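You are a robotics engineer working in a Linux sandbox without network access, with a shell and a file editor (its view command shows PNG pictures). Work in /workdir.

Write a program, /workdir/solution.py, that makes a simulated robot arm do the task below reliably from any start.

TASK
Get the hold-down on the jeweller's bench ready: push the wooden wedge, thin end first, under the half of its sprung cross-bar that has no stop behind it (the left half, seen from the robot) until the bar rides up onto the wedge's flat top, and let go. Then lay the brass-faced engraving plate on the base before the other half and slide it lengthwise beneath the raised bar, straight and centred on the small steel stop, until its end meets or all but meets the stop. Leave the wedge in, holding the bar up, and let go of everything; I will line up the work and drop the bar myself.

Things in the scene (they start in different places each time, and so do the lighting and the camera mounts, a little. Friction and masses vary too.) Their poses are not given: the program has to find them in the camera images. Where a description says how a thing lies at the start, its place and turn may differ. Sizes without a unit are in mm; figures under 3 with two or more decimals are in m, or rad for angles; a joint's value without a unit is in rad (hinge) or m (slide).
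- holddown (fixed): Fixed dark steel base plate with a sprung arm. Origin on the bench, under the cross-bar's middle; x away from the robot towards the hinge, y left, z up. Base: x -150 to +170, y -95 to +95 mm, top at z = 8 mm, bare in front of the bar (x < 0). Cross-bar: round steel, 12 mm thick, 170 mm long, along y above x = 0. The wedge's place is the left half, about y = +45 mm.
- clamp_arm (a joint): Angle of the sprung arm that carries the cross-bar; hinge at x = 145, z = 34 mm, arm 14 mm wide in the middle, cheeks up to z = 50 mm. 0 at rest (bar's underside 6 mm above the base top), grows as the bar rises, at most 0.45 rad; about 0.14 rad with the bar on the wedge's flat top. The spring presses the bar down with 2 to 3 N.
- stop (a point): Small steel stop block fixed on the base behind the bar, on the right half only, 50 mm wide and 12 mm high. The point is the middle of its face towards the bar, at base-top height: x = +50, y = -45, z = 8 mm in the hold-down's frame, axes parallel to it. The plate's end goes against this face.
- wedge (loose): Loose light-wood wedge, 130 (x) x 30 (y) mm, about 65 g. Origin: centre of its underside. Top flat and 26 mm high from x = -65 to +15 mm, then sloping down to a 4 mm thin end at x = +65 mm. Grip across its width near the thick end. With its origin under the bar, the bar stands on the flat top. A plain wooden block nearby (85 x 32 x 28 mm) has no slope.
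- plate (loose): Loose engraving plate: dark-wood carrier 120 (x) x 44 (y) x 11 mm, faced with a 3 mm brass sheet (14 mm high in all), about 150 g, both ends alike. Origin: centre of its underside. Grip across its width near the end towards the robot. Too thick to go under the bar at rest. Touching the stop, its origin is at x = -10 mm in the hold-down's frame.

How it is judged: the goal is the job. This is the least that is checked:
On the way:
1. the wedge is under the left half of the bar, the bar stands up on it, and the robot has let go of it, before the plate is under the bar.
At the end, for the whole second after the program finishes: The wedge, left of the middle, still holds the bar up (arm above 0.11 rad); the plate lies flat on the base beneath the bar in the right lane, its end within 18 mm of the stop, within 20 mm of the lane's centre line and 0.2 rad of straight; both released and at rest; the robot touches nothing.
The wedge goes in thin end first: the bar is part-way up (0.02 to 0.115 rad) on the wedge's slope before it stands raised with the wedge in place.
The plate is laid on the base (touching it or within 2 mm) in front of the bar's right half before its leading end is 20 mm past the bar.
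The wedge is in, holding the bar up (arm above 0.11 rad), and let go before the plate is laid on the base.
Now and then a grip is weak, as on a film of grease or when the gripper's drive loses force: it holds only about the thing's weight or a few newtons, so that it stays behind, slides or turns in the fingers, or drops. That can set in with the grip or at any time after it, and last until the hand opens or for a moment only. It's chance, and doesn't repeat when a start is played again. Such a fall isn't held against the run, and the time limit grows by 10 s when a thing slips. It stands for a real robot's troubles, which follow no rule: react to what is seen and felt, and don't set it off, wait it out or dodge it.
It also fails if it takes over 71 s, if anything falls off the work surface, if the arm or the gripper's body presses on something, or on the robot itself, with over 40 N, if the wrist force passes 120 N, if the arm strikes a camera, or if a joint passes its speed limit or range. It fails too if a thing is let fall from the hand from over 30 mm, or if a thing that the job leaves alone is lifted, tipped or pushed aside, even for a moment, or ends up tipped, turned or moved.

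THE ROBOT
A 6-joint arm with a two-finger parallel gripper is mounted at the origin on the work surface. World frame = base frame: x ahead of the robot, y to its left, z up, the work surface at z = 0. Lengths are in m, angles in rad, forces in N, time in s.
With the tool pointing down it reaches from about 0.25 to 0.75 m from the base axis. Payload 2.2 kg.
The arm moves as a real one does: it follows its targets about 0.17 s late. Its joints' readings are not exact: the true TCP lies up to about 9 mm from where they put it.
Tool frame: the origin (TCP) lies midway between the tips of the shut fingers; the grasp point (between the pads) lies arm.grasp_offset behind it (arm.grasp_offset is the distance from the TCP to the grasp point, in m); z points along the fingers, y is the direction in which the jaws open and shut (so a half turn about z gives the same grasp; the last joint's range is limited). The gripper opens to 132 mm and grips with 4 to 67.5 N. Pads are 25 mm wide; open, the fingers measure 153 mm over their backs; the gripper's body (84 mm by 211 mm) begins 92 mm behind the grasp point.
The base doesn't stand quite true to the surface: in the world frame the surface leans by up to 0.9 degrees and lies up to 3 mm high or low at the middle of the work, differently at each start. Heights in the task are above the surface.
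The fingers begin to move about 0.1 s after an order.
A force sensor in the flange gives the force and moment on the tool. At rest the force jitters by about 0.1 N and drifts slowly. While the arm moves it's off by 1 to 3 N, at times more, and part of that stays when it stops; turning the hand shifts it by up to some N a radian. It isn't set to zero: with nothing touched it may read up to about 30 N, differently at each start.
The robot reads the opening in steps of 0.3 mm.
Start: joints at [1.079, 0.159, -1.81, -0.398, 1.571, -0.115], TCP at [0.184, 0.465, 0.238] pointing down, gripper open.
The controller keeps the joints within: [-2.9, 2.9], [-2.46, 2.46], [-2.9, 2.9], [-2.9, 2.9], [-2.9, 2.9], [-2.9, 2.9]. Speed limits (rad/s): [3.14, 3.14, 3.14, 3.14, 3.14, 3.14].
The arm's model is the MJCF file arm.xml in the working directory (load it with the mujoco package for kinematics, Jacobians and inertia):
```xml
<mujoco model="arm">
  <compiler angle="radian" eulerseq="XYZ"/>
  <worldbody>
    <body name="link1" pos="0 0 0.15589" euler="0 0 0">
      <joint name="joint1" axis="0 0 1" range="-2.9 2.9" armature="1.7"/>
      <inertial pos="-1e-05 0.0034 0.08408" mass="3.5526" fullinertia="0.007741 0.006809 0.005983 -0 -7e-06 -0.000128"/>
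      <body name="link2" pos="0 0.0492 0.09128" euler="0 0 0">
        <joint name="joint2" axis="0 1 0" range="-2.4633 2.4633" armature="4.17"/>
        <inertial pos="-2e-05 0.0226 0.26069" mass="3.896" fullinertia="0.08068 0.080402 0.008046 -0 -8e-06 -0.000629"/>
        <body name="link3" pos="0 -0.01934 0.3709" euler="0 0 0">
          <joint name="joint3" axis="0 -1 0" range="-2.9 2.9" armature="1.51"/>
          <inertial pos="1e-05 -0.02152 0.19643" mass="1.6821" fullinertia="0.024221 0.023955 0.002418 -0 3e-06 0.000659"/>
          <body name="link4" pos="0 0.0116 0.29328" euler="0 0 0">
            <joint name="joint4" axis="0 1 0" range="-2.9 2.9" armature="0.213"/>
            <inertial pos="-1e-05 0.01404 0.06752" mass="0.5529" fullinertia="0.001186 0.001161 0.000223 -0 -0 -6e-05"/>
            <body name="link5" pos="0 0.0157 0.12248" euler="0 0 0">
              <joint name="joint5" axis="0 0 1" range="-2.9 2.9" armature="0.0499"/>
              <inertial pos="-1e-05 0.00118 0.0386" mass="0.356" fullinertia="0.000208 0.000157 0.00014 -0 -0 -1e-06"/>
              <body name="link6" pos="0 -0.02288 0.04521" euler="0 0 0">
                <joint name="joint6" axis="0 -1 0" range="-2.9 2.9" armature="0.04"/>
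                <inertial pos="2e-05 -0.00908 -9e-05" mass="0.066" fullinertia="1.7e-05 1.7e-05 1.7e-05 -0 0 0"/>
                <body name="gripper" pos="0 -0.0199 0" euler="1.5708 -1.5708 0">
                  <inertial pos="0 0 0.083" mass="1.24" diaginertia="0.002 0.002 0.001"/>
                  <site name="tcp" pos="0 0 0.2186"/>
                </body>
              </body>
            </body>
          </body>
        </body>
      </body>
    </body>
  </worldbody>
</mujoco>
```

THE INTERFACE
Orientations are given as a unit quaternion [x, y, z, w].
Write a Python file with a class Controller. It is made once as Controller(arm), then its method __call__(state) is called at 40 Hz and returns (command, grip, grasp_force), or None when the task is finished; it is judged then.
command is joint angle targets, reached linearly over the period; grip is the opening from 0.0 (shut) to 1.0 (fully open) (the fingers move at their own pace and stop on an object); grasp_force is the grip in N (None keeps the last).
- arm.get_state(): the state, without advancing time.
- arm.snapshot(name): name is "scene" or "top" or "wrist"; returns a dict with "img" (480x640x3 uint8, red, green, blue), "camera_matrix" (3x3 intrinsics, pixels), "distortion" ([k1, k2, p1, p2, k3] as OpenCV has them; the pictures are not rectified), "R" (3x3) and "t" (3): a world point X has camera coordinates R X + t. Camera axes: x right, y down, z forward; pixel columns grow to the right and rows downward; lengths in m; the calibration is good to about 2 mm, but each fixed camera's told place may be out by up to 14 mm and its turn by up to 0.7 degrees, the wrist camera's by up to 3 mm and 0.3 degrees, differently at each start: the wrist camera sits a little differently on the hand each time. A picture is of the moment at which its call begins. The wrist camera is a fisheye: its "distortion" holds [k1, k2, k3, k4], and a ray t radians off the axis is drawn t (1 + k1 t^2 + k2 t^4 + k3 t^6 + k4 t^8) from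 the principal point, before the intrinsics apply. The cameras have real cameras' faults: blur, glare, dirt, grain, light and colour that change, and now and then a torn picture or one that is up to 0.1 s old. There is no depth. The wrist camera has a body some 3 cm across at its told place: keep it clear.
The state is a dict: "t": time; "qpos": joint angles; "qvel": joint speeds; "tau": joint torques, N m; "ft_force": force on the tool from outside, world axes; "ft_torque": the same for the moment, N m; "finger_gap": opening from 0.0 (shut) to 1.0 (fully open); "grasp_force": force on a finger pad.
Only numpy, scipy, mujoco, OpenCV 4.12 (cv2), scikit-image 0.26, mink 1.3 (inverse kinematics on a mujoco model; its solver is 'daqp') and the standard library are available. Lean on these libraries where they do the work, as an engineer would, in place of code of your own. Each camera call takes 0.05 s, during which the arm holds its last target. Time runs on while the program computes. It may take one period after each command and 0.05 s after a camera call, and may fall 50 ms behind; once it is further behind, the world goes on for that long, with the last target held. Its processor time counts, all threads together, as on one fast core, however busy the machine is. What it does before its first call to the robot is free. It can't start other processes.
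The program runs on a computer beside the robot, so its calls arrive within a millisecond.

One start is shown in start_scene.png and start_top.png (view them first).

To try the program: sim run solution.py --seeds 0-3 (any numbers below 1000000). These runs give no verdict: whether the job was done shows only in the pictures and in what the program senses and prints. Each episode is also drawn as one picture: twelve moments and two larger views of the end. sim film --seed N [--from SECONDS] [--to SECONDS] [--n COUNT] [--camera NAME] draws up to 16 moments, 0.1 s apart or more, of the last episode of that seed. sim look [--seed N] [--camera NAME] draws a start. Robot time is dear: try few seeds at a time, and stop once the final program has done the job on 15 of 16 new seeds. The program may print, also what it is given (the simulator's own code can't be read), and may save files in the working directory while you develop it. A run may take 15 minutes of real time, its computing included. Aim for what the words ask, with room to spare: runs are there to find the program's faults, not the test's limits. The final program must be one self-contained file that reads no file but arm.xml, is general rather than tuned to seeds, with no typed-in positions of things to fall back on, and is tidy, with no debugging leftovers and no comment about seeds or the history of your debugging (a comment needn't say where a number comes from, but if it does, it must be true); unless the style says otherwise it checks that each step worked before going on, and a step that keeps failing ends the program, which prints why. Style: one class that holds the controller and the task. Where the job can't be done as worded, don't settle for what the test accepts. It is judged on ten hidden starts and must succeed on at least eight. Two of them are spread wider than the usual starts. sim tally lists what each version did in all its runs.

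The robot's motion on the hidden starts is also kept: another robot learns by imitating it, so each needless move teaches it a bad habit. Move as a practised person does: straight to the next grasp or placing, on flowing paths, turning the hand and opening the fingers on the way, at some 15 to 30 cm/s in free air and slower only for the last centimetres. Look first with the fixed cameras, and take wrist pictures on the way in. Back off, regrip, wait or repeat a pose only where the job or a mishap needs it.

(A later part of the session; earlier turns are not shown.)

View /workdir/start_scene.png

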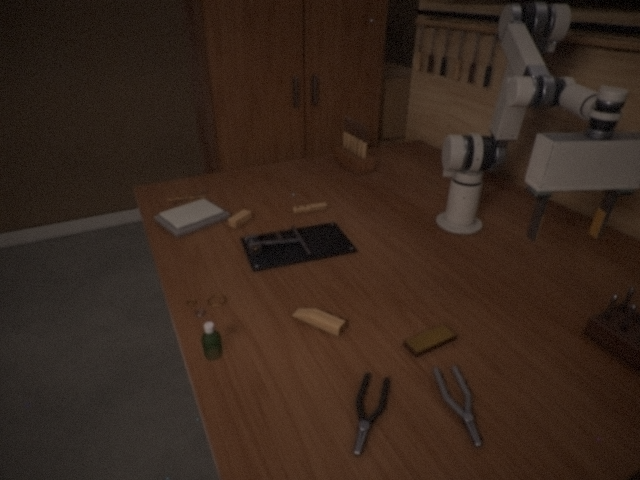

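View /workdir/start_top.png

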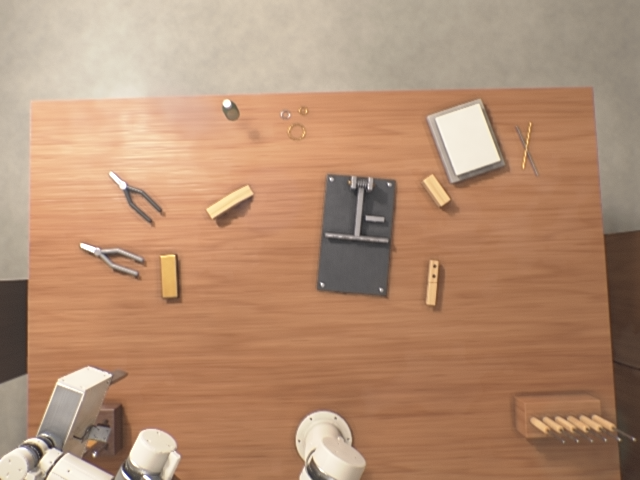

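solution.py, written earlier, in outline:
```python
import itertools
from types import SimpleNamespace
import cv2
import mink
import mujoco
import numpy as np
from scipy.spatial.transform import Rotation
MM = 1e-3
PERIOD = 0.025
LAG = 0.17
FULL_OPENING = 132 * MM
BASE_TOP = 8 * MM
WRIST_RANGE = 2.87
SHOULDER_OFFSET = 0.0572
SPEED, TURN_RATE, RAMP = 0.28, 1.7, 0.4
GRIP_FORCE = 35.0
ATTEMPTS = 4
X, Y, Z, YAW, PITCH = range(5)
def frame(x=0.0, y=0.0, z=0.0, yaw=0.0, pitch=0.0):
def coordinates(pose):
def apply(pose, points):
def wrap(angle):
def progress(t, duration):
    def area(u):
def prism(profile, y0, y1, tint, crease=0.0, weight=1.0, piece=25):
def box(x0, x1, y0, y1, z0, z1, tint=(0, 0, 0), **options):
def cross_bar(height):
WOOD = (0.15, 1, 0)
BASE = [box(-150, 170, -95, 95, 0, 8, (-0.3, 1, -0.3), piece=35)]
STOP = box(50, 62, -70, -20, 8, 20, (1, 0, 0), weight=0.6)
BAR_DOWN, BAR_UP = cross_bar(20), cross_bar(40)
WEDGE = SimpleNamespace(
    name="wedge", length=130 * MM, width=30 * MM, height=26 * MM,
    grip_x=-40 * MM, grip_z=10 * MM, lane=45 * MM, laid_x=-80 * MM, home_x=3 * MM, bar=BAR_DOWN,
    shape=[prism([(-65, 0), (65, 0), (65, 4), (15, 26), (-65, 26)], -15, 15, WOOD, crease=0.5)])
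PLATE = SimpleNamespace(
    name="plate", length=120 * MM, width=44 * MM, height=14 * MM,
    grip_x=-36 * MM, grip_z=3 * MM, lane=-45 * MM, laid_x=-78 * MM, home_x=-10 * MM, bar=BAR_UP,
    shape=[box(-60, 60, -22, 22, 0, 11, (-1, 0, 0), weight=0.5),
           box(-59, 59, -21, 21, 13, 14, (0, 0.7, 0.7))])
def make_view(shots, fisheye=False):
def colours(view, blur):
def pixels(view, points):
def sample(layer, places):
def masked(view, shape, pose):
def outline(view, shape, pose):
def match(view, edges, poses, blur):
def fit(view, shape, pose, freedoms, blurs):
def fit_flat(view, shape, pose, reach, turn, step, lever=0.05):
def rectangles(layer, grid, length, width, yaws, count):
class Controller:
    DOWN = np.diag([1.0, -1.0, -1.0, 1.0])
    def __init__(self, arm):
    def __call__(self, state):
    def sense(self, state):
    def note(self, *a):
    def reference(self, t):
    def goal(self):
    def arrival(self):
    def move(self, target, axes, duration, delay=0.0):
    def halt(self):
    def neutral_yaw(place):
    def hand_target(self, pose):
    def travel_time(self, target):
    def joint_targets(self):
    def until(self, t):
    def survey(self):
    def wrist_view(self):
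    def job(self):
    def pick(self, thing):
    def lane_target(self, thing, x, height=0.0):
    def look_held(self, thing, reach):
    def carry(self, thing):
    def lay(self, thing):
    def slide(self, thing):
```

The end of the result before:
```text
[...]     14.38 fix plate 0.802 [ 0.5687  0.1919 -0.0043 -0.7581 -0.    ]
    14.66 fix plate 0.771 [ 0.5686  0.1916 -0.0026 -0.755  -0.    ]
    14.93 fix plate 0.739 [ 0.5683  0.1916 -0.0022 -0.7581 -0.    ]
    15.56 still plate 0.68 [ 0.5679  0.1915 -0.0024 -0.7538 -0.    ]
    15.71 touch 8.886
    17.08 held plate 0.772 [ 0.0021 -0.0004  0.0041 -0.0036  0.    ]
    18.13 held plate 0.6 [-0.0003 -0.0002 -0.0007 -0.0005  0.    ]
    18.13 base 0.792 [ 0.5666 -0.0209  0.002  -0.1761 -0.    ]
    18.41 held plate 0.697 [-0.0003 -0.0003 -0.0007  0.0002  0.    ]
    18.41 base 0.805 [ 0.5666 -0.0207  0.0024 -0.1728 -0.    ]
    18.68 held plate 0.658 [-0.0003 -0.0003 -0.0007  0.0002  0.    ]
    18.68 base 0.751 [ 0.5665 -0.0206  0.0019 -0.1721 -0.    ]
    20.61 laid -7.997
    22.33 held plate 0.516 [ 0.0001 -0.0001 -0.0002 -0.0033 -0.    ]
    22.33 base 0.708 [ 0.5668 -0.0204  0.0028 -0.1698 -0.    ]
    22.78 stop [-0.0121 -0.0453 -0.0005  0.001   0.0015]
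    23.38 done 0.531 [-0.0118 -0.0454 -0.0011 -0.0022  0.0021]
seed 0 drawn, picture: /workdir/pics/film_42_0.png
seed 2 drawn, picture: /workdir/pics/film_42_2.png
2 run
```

```bash
cd /workdir; cat > dev/show.py <<'E'
import sys,pickle;sys.path.insert(0,'/workdir')
from solution import *
L=pickle.load(open(f'logs/s{sys.argv[1]}.pkl','rb'))
t0,t1=(float(a) for a in sys.argv[2:4]) if len(sys.argv)>3 else (0,99)
k=float(sys.argv[4]) if len(sys.argv)>4 else 1
ims={}
for tag,i,shape,pose,hid in L['fits']:
    n,st,shot=L['shots'][i]
    if not t0<=st['t']<=t1: continue
    v=make_view([shot],n=='wrist');v.hidden=np.unpackbits(hid).reshape(480,640)
    if i not in ims:
        ims[i]=cv2.resize(np.ascontiguousarray(shot['img'][:400,:,::-1]),None,fx=k,fy=k,interpolation=cv2.INTER_CUBIC);cv2.putText(ims[i],'%.2f %s'%(st['t'],tag),(5,20),0,.7,(255,255,255),2)
    P=outline(v,shape,pose)[0].reshape(-1,3)
    for p in pixels(v,apply(v.pose@pose,P)): cv2.circle(ims[i],tuple(int(a*16) for a in (p+.5)*k-.5),14,(0,255,0) if tag=='base' else (255,0,0),-1,cv2.LINE_AA,4)
ims=list(ims.values());c=max(1,int(3/k))
while len(ims)%c: ims.append(ims[0]*0)
cv2.imwrite('pics/show.png',np.vstack([np.hstack(ims[i:i+c]) for i in range(0,len(ims),c)]))
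E
cat > dev/plot.py <<'E'
import sys,pickle,cv2,numpy as np
L=pickle.load(open(f'logs/s{sys.argv[1]}.pkl','rb'))['ticks']
t0,t1=(float(a) for a in sys.argv[2:4]) if len(sys.argv)>3 else (0,99)
L=[x for x in L if t0<=x[0]['t']<=t1]
t=np.array([x[0]['t'] for x in L]);H=np.array([x[2] for x in L]);R=np.array([x[3] for x in L])
F=np.array([x[0]['ft_force'] for x in L]);M=np.array([x[0]['ft_torque'] for x in L])
V=np.gradient(H[:,:3],t,axis=0)
rows=[('force',F-F[0]),('torque',M-M[0]),('z, zref mm',np.c_[H[:,2],R[:,2]]*1e3),('vel',V),('gap mm, pad N',np.array([[x[0]['finger_gap']*132,x[0]['grasp_force']] for x in L])),('err mm (clip)',np.clip((H-R)[:,:3]*1e3,-4,4))]
W=1700;h=200;im=np.full((h*len(rows)+20,W+60,3),255,'u1');X=lambda a:60+(a-t[0])/(t[-1]-t[0])*(W-5)
for r,(n,Y) in enumerate(rows):
    lo,hi=Y.min(),Y.max()+1e-9;y=lambda a:r*h+h-10-(a-lo)/(hi-lo)*(h-25)
    for g in np.linspace(lo,hi,5):
        cv2.line(im,(60,int(y(g))),(W+60,int(y(g))),(220,)*3);cv2.putText(im,'%.3g'%g,(0,int(y(g))+4),0,.42,(0,0,0))
    for g in np.arange(np.ceil(t[0]),t[-1]):
        cv2.line(im,(int(X(g)),r*h),(int(X(g)),r*h+h),(220,)*3);cv2.putText(im,'%d'%g,(int(X(g)),h*len(rows)+12),0,.45,(0,0,0))
    for j in range(Y.shape[1]): cv2.polylines(im,[(np.c_[X(t),y(Y[:,j])]*16).astype('i4')],False,[(0,0,220),(0,150,0),(220,0,0)][j],1,cv2.LINE_AA,4)
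    cv2.putText(im,n,(70,r*h+14),0,.5,(0,0,0))
cv2.imwrite('pics/plot.png',im)
E
python dev/show.py 2 3 23.5; python dev/plot.py 2; python - <<'E'
import pickle,numpy as np
L=pickle.load(open('/workdir/logs/s2.pkl','rb'))['ticks']
c=np.array([x[4] for x in L]);print(np.median(c),np.sort(c)[-25:].round(3)); t=np.array([x[0]['t'] for x in L]);print(np.sort(np.diff(t))[-25:])
E
```

View /workdir/pics/show.png

View /workdir/pics/plot.png

```text
0.0 [0.001 0.002 0.017 0.021 0.021 0.022 0.022 0.024 0.024 0.025 0.026 0.027
 0.027 0.028 0.029 0.029 0.03  0.032 0.033 0.036 0.039 0.04  0.04  0.042
 0.425]
[0.025  0.025  0.075  0.075  0.075  0.075  0.075  0.075  0.075  0.075
 0.075  0.075  0.075  0.075  0.075  0.075  0.075  0.075  0.075  0.075
 0.075  0.075  0.075  0.075  0.4083]
```

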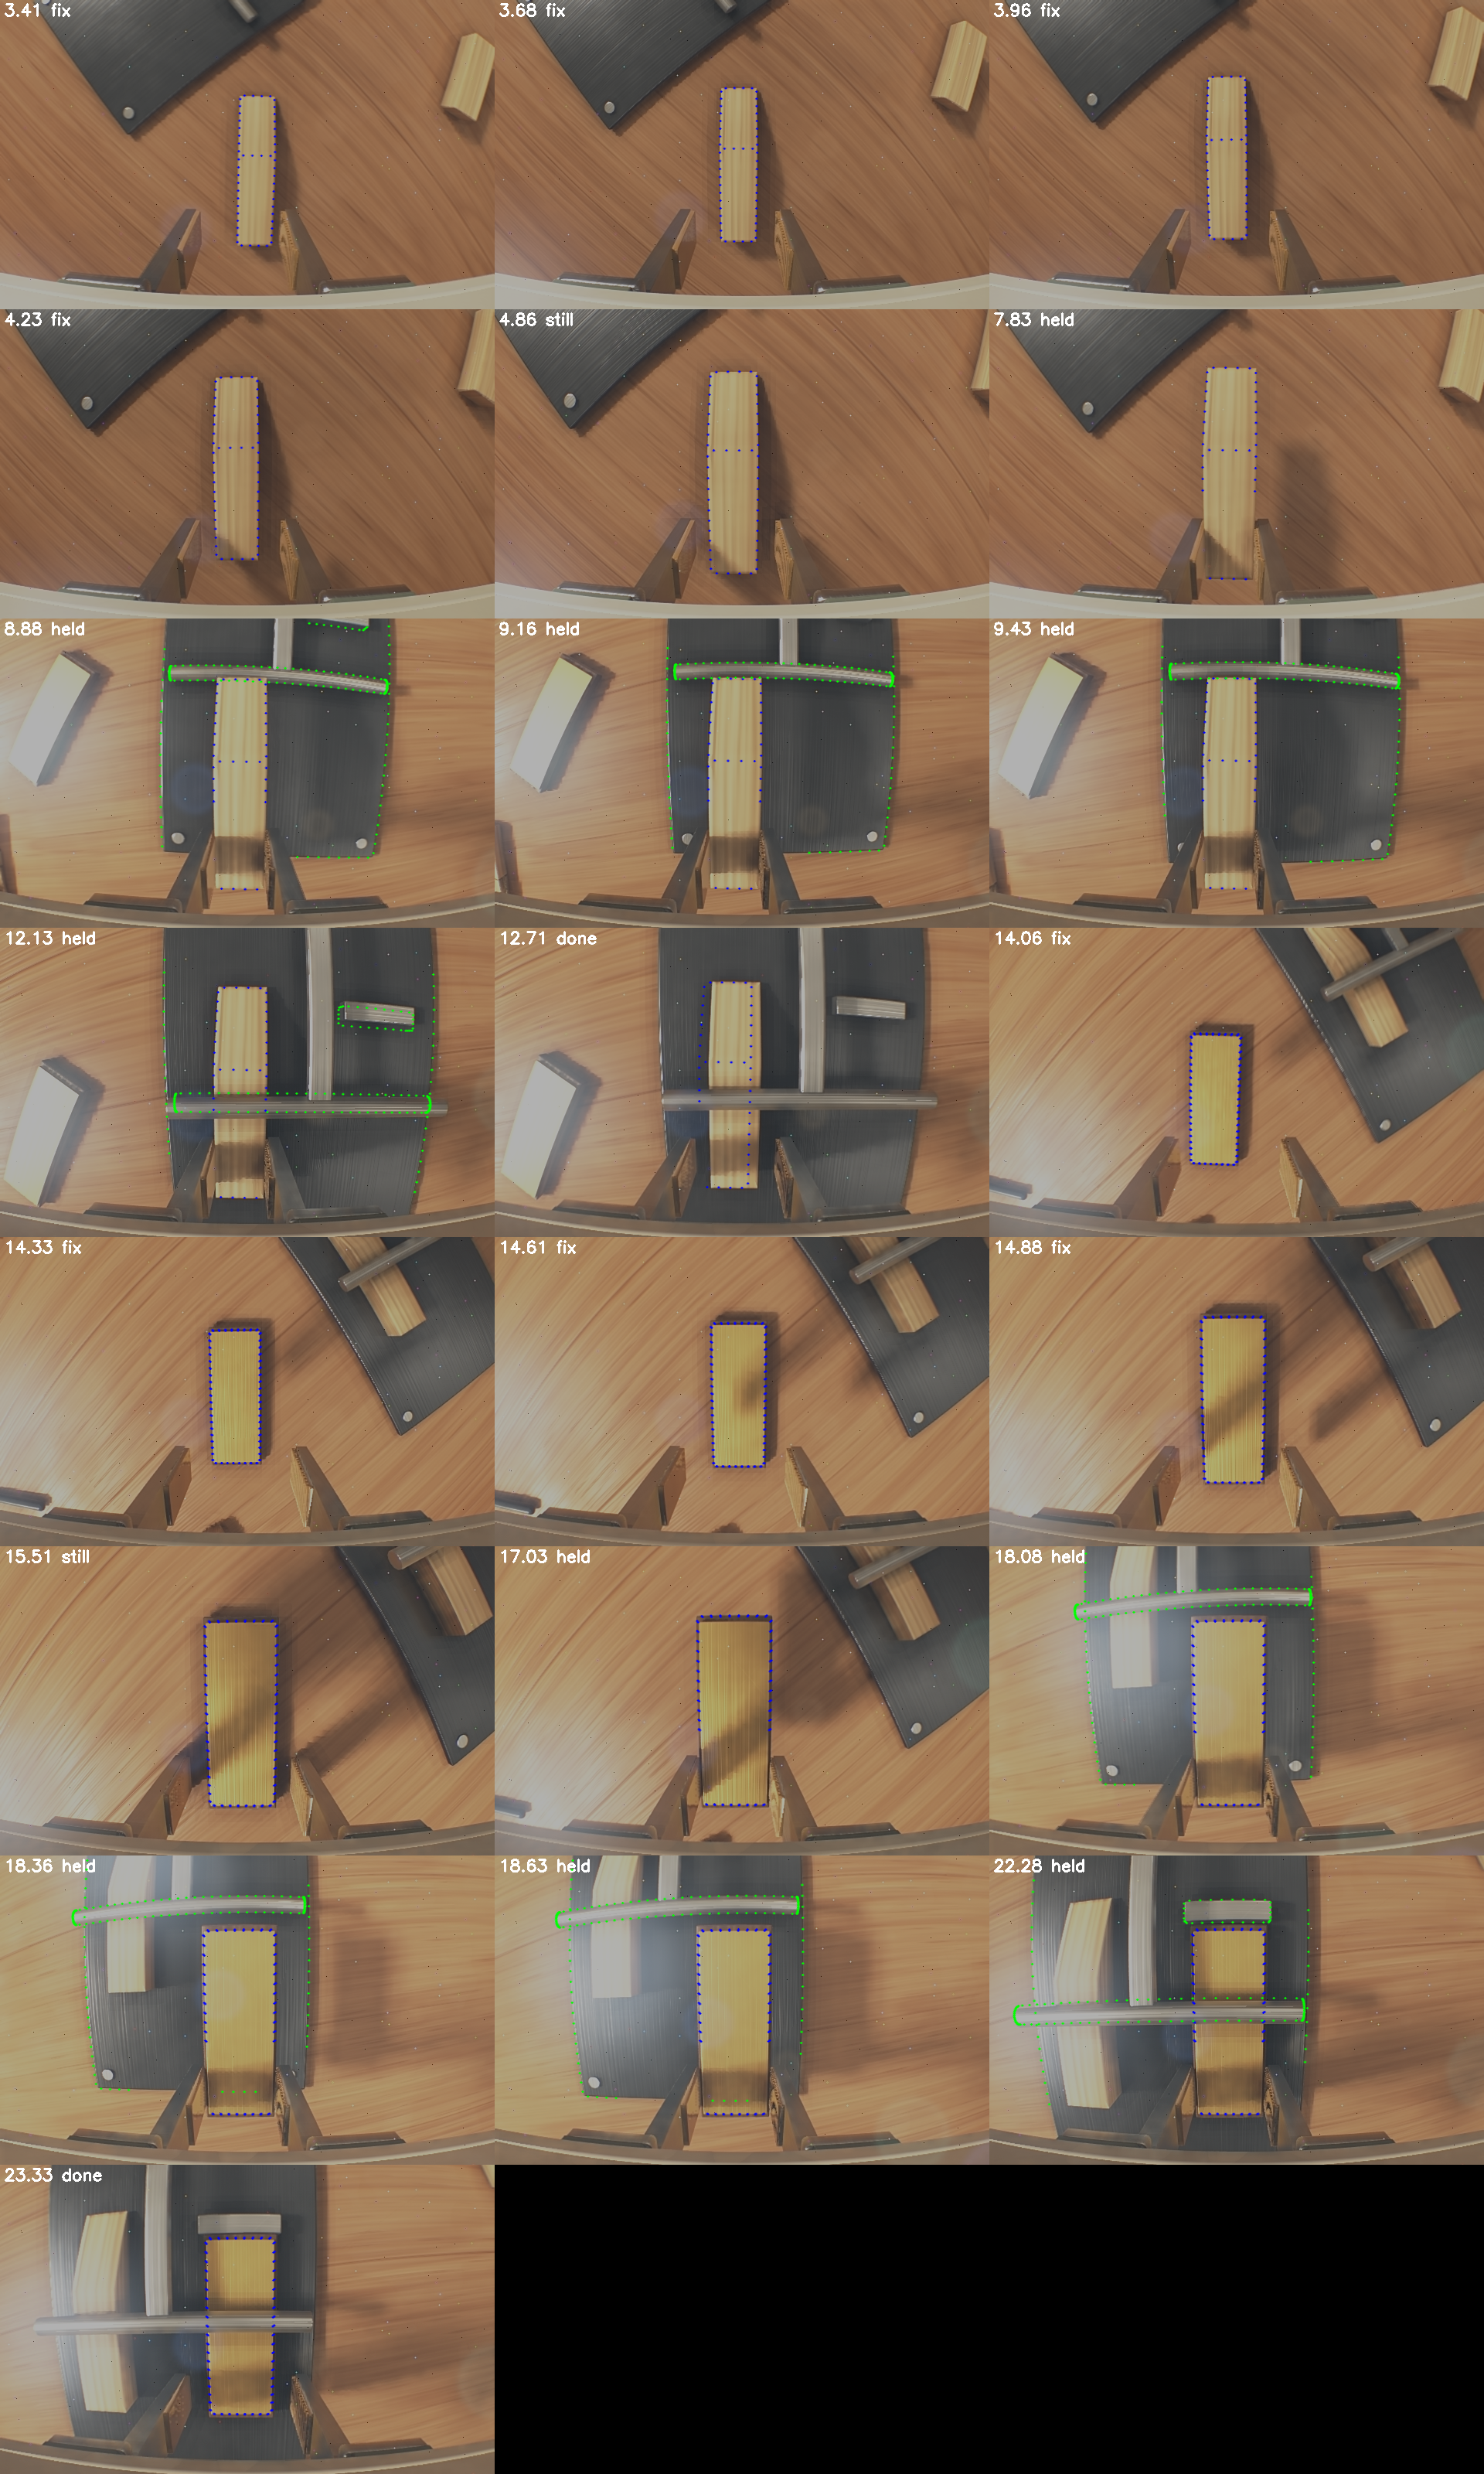

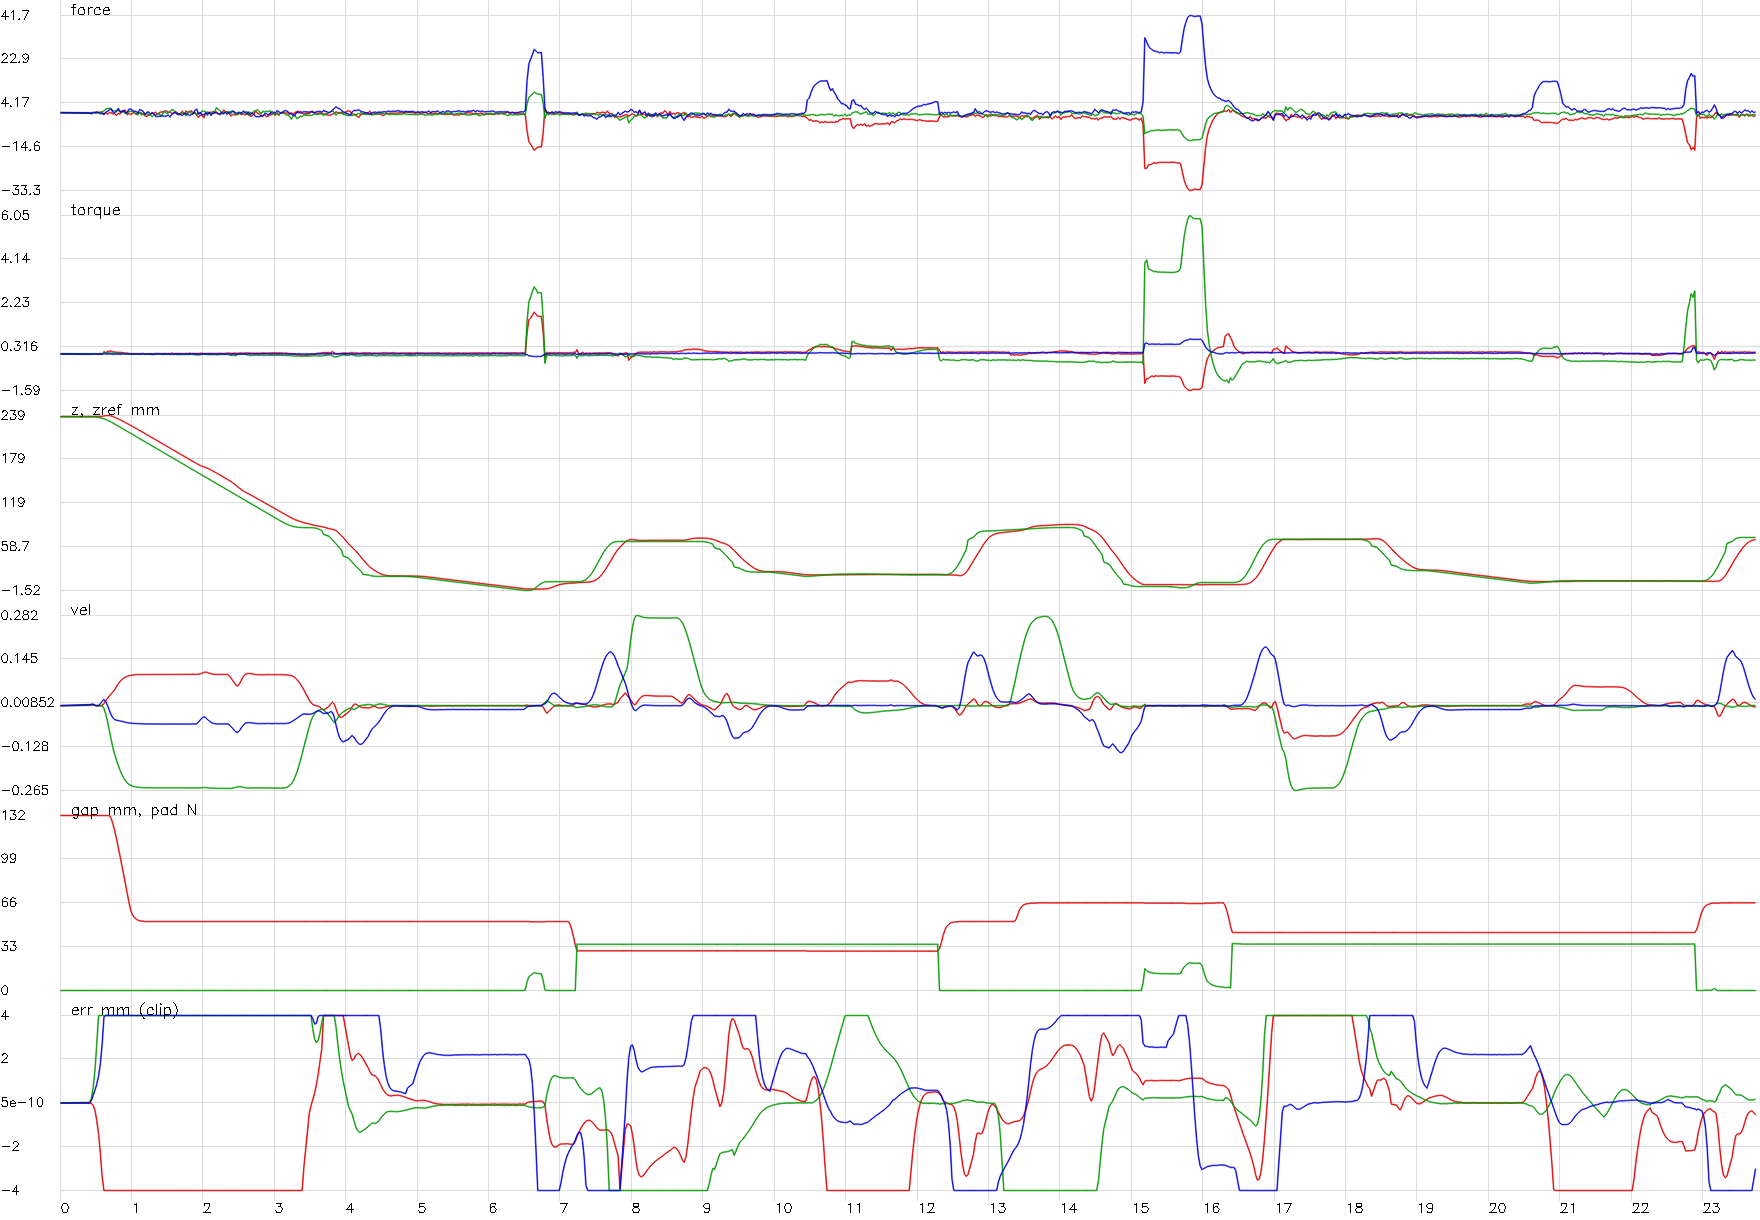

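```bash
cd /workdir; sim film --seed 0 --from 21.2 --to 22.1 --n 6; cat > dev/t3.py <<'E'
import sys,pickle;sys.path.insert(0,'/workdir')
from solution import *
L=pickle.load(open('logs/s2.pkl','rb'))
F=[f for f in L['fits'] if 14<L['shots'][f[1]][1]['t']<18.7 and f[0]!='base']
V=[]
for tag,i,shape,pose,hid in F:
    v=make_view([L['shots'][i][2]],True);v.hidden=np.unpackbits(hid).reshape(480,640);V.append((v,pose))
for a in (56,57,58,59):
  for b in (18,19,20,21):
    sh=[box(-60,60,-22,22,0,11,(-1,0,0),weight=.5),box(-a,a,-b,b,11,14,(0,.7,.7))]
    r=[fit_flat(v,sh,p@frame(z=.009),.006,.02,.002) for v,p in V]
    print(a,b,np.round(np.mean([s for _,s in r]),3),np.round([(p[2,3]-q[2,3])*1e3 for (p,_),(_,q) in zip(r,V)],1))
im=[cv2.resize(v.image[50:370,230:400,::-1].astype('u1'),None,fx=3,fy=3,interpolation=cv2.INTER_CUBIC) for v,_ in V[3:7]]
cv2.imwrite('pics/f.png',np.hstack(im))
E
python dev/t3.py; python dev/plot.py 2 9.5 12.6; ls -t pics | head -4
```

View /workdir/pics/f.png

View /workdir/pics/film_42_0.png

```text
picture: /workdir/pics/part_0_0.png
56 18 0.526 [11.4 10.3  9.6  8.8  7.9  4.5  8.3  8.5  8.6]
56 19 0.67 [15.9 15.1 12.9 15.8 15.5  5.1  9.   9.7  9.8]
56 20 0.817 [13.2 12.2 10.4  9.3  8.6  4.6  9.7 10.  10. ]
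56 21 0.744 [10.4 10.1  7.8  7.   7.2  4.1  8.5  8.4  8.2]
57 18 0.51 [ 7.5  7.5 14.1 11.6 17.   6.5  6.   6.1  6. ]
57 19 0.648 [17.6 17.6 15.5 15.5 17.1  6.8  6.3  6.4  6.3]
57 20 0.776 [10.1  9.9  8.3  7.2  7.   3.2  7.4  7.5  7.4]
57 21 0.773 [5.6 6.3 4.6 4.4 5.4 1.9 5.9 5.9 5.7]
58 18 0.491 [13.7  7.5 11.7 17.6 16.4  3.9  3.1  3.3  3.3]
58 19 0.62 [ 4.4  3.9  3.9 17.6 16.7  5.7 17.6 15.5 17.6]
58 20 0.733 [14.  10.7  4.6  8.7  8.9  3.8 10.5 10.4 10.2]
58 21 0.758 [3.7 4.1 2.2 2.7 2.7 1.6 3.2 3.3 3.2]
59 18 0.473 [ 6.1  4.8 17.6 17.2  7.5 14.   3.8  3.9  3.8]
59 19 0.608 [ 2.5 14.1 17.4 16.1 16.7  6.   3.2 16.8 16.8]
59 20 0.71 [10.5 10.5 12.9 10.1  8.8  4.  10.5  9.3 10.3]
59 21 0.704 [0.4 0.5 9.  3.9 4.1 0.4 3.5 3.7 3.6]
plot.png
f.png
part_0_0.png
show.png
```

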